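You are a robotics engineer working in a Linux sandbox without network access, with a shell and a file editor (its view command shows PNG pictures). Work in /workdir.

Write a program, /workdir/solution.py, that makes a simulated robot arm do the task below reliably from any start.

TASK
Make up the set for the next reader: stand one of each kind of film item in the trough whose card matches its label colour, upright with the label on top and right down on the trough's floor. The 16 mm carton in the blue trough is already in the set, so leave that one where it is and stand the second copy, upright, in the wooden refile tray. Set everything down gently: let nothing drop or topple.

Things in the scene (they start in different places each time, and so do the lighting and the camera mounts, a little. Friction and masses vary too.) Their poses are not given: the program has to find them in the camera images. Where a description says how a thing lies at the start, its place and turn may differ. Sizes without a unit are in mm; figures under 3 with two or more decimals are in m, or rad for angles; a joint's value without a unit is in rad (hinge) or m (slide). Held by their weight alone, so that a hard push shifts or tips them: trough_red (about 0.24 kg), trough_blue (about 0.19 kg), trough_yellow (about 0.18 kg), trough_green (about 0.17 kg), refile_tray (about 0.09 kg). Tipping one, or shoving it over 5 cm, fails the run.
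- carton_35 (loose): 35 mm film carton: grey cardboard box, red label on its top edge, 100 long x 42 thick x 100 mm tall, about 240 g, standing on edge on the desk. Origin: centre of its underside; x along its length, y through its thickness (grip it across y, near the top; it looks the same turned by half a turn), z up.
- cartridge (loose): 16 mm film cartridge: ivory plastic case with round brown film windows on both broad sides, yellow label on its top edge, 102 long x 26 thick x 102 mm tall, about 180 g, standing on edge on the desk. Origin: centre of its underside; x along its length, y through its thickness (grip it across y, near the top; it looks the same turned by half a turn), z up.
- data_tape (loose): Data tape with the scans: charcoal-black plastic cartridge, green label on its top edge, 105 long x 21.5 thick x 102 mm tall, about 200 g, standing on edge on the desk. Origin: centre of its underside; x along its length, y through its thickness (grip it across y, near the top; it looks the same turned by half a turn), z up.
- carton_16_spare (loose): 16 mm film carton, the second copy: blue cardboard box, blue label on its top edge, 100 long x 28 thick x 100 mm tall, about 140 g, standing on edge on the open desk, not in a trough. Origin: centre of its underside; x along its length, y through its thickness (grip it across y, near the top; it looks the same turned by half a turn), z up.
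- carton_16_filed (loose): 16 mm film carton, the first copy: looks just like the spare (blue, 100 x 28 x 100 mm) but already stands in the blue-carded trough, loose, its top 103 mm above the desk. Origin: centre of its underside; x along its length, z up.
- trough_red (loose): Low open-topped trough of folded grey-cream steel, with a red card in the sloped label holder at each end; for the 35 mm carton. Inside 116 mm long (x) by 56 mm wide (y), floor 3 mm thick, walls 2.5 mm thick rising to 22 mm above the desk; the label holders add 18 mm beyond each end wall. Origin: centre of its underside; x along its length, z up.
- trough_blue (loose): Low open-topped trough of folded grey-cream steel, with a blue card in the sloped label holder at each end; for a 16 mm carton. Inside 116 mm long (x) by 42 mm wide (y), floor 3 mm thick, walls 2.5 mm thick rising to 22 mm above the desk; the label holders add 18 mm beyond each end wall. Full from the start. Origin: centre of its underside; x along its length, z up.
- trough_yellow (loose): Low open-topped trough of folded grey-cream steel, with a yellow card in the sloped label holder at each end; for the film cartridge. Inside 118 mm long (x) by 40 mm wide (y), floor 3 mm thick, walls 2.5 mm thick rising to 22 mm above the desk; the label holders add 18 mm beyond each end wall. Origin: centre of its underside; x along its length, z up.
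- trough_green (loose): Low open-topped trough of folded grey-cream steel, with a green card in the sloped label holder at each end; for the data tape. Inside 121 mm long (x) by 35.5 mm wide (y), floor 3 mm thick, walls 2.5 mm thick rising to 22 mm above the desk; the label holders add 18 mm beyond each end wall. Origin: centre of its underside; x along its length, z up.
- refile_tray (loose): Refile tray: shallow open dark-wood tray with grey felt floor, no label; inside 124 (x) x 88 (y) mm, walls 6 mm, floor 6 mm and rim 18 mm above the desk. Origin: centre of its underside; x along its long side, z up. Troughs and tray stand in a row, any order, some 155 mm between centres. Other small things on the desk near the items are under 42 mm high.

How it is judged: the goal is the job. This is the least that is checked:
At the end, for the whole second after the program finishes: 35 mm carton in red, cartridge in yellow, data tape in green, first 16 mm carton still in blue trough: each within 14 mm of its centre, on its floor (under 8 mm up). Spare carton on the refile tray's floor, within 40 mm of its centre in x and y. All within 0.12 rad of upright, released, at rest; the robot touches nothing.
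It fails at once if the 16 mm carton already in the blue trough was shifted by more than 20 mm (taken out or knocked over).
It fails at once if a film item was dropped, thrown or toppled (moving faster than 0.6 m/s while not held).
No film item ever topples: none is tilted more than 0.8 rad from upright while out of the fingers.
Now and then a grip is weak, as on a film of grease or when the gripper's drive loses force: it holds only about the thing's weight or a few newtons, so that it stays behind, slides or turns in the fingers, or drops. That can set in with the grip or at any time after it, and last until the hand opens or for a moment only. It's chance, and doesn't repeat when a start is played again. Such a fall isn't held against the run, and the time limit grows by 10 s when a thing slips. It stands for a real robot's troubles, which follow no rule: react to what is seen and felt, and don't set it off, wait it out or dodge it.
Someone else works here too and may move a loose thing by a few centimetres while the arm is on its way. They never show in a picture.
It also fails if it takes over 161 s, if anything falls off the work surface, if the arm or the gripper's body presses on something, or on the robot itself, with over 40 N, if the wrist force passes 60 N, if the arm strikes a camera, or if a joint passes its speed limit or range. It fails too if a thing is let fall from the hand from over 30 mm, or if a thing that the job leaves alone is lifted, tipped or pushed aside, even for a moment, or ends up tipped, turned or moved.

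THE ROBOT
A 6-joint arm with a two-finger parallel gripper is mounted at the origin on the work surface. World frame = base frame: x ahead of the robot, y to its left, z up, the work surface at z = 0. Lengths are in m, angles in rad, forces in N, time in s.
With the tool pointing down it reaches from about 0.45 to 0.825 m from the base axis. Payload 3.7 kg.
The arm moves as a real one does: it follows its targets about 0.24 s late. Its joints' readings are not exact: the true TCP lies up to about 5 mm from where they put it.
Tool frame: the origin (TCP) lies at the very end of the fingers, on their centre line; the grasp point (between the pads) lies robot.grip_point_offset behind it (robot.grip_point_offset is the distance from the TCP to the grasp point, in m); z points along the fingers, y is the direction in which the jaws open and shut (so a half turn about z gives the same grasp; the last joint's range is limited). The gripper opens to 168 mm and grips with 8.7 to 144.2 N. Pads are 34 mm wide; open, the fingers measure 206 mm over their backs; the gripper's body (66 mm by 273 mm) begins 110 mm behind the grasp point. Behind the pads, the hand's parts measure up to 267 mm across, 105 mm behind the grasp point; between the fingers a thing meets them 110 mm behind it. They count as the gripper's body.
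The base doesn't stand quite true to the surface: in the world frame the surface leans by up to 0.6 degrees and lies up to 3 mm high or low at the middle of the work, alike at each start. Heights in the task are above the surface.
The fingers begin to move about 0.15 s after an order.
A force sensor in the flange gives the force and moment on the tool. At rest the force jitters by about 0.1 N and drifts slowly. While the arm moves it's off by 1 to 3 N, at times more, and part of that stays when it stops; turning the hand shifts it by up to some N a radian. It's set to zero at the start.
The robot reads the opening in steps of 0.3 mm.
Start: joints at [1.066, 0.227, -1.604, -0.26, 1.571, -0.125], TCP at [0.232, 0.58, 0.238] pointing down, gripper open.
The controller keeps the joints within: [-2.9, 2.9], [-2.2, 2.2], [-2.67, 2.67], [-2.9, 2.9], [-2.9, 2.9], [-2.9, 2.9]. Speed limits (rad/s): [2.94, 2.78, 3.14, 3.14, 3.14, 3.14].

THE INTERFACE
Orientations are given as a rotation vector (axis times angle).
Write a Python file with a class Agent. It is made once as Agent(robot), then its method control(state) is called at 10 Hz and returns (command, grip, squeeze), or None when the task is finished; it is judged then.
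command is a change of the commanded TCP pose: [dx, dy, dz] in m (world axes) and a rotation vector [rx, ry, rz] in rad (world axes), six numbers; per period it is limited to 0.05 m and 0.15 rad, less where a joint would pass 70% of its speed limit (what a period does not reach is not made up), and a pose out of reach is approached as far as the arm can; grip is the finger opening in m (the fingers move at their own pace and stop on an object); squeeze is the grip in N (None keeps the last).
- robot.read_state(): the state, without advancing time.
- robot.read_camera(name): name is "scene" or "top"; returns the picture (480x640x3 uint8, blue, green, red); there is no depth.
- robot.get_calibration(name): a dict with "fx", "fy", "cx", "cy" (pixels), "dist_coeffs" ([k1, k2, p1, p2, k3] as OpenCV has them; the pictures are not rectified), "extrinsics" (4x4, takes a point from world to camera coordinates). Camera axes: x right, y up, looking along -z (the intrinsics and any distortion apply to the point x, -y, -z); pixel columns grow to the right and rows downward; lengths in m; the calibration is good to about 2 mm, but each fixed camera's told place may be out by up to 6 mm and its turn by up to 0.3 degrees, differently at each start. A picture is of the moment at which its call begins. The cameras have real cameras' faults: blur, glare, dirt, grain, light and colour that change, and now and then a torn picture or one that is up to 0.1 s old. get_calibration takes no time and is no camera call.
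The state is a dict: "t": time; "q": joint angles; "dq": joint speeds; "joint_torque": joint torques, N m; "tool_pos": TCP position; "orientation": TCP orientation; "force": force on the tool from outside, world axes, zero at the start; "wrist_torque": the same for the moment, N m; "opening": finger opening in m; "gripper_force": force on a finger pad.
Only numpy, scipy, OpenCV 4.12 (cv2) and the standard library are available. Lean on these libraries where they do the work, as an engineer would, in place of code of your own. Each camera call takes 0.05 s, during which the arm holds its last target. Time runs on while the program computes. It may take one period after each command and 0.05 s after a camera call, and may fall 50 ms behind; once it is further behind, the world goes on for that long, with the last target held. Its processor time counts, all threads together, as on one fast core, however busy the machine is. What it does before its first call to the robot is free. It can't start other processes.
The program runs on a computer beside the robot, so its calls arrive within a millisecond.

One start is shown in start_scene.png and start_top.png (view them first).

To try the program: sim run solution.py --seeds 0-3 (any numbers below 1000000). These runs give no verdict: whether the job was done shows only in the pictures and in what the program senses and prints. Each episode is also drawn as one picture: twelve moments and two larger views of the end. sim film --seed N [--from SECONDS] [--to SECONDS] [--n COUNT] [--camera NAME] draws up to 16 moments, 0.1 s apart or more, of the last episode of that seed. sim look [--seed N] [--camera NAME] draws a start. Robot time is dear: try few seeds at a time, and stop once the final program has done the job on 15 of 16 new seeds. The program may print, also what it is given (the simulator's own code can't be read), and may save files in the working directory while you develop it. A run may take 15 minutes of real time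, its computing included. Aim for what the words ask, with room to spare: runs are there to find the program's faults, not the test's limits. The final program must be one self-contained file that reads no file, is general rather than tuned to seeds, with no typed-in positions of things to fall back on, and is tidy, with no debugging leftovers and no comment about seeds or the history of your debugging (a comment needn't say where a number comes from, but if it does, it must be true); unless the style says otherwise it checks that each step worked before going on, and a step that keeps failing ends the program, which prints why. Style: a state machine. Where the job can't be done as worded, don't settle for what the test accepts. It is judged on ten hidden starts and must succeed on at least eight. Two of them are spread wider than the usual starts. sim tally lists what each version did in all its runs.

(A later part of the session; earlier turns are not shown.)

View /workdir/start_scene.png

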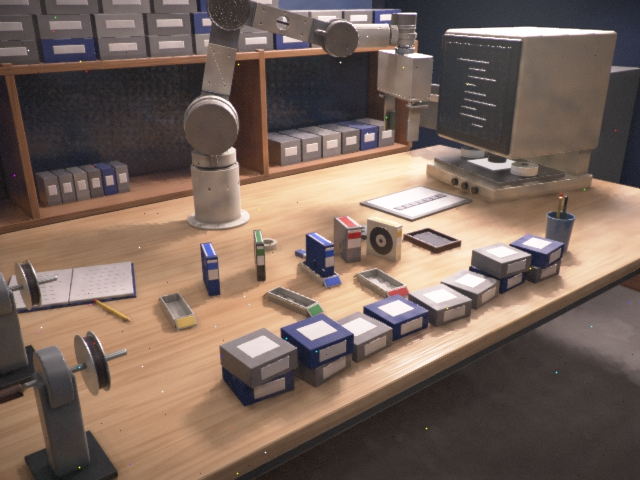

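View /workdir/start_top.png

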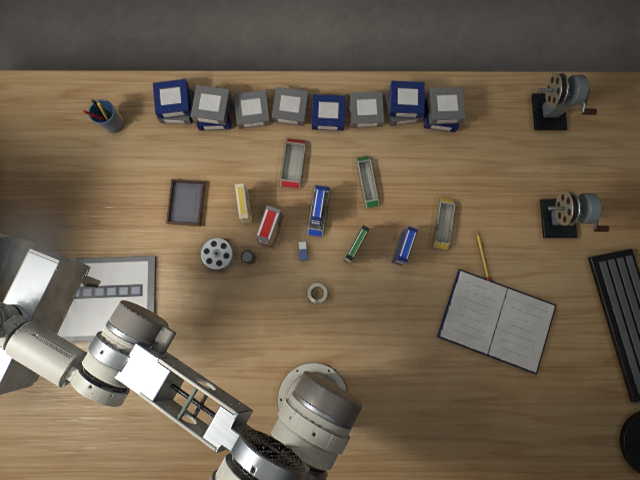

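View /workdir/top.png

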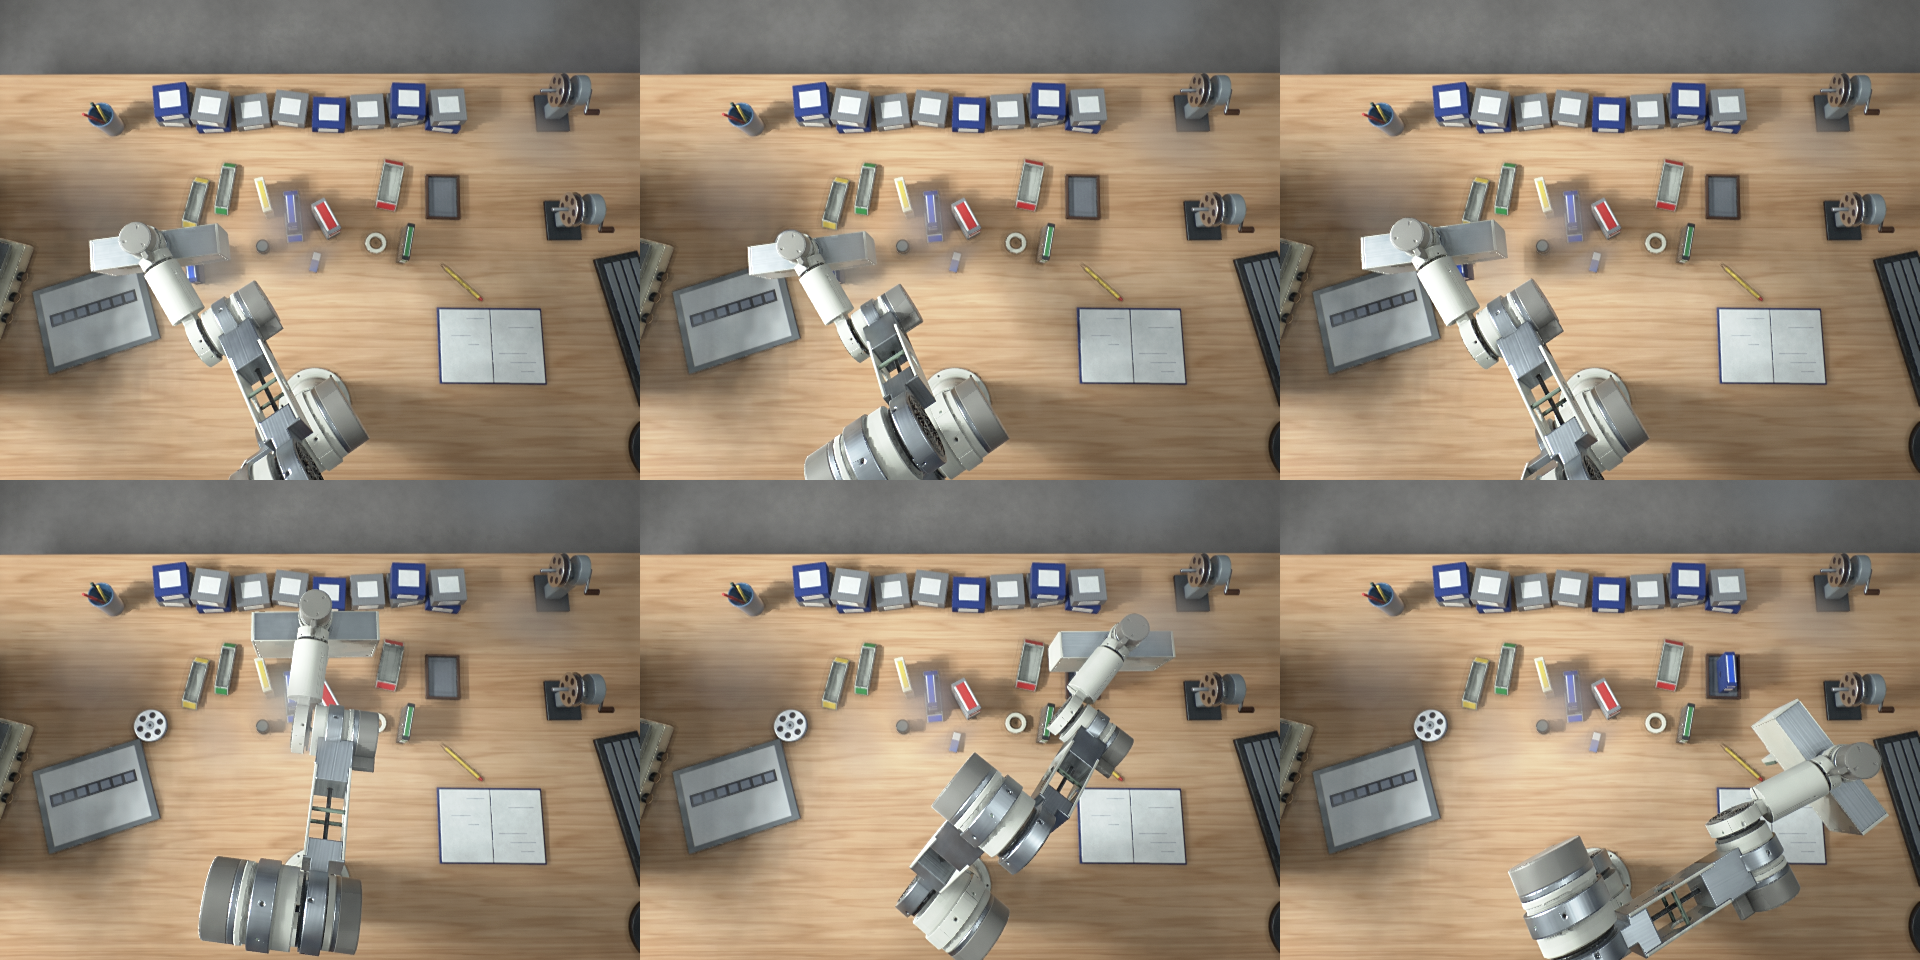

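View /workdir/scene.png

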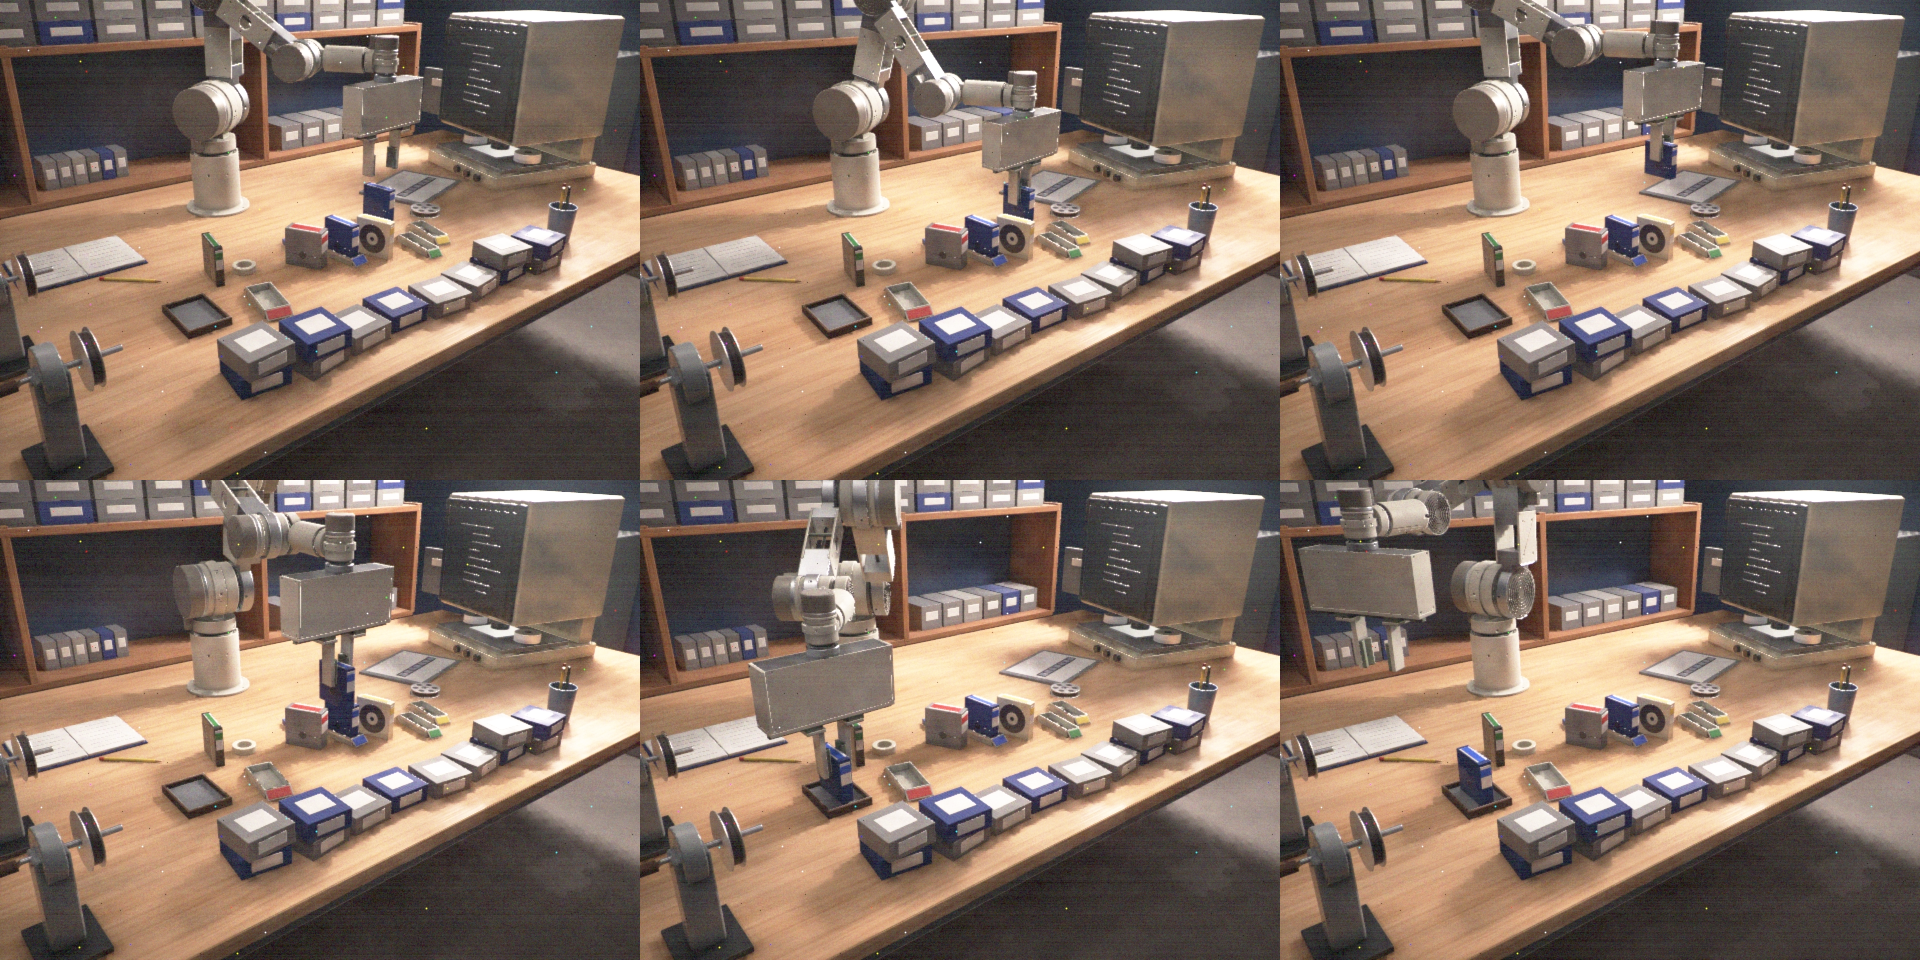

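```bash
cd /workdir; cat > z.py <<'E'
import pickle,numpy as np,cv2
log,pics,cal=pickle.load(open('explore.pkl','rb'))
def proj(c,P):
    E=c['extrinsics'];q=(E[:3,:3]@P+E[:3,3]);return np.array([c['cx']+c['fx']*q[0]/-q[2],c['cy']-c['fy']*q[1]/-q[2]])
rows=[]
for cam,dz,h,k in(('scene',.08,85,3.5),('top',.2,85,3.5)):
  row=[]
  for n in('hover','mid','over'):
    im=np.mean(pics[n][0][cam],0).astype(np.uint8);u=proj(cal[cam],pics[n][1]['tool_pos']+[0,0,dz])
    row.append(cv2.resize(cv2.getRectSubPix(im,(2*h,2*h),tuple(np.round(u)+.5)),None,fx=k,fy=k,interpolation=cv2.INTER_CUBIC))
  rows.append(np.hstack(row))
cv2.imwrite('z.png',np.vstack(rows))
# kinematics: product-of-exponentials is not needed; show q
for n in pics: print(n,np.round(pics[n][1]['q'],3),np.round(pics[n][1]['tool_pos'],3))
E
python3 z.py; for s in $(seq 13 60); do sim look --seed $s --camera top >/dev/null; mv pics/look_$s.png pics/top_$s.png; done; python3 -c "
import cv2,numpy as np
c=[cv2.imread(f'pics/top_{s}.png')[110:320,120:520] for s in range(13,45)]
cv2.imwrite('m.png',np.vstack([np.hstack(c[i:i+4]) for i in range(0,32,4)]))"
```

View /workdir/z.png

View /workdir/m.png

```text
start [ 1.066  0.227 -1.604 -0.26   1.571 -0.125] [0.232 0.58  0.238]
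hover [ 0.57   0.031 -2.127 -0.588  1.57   0.442] [0.389 0.342 0.15 ]
down [ 0.57   0.272 -2.241 -0.942  1.57   0.442] [0.389 0.342 0.055]
gripped [ 0.57   0.272 -2.241 -0.943  1.57   0.442] [0.389 0.342 0.055]
lifted [ 0.57  -0.037 -2.054 -0.446  1.57   0.442] [0.389 0.342 0.19 ]
mid [-0.13   0.204 -1.791 -0.424  1.571 -0.13 ] [0.6  0.   0.19]
over [-0.683  0.513 -1.363 -0.305  1.571 -0.683] [ 0.596 -0.385  0.19 ]
low [-0.683  0.665 -1.508 -0.603  1.571 -0.683] [ 0.596 -0.385  0.075]
park [-1.127 -0.024 -1.877 -0.283  1.571 -0.147] [ 0.3  -0.45  0.24]
```

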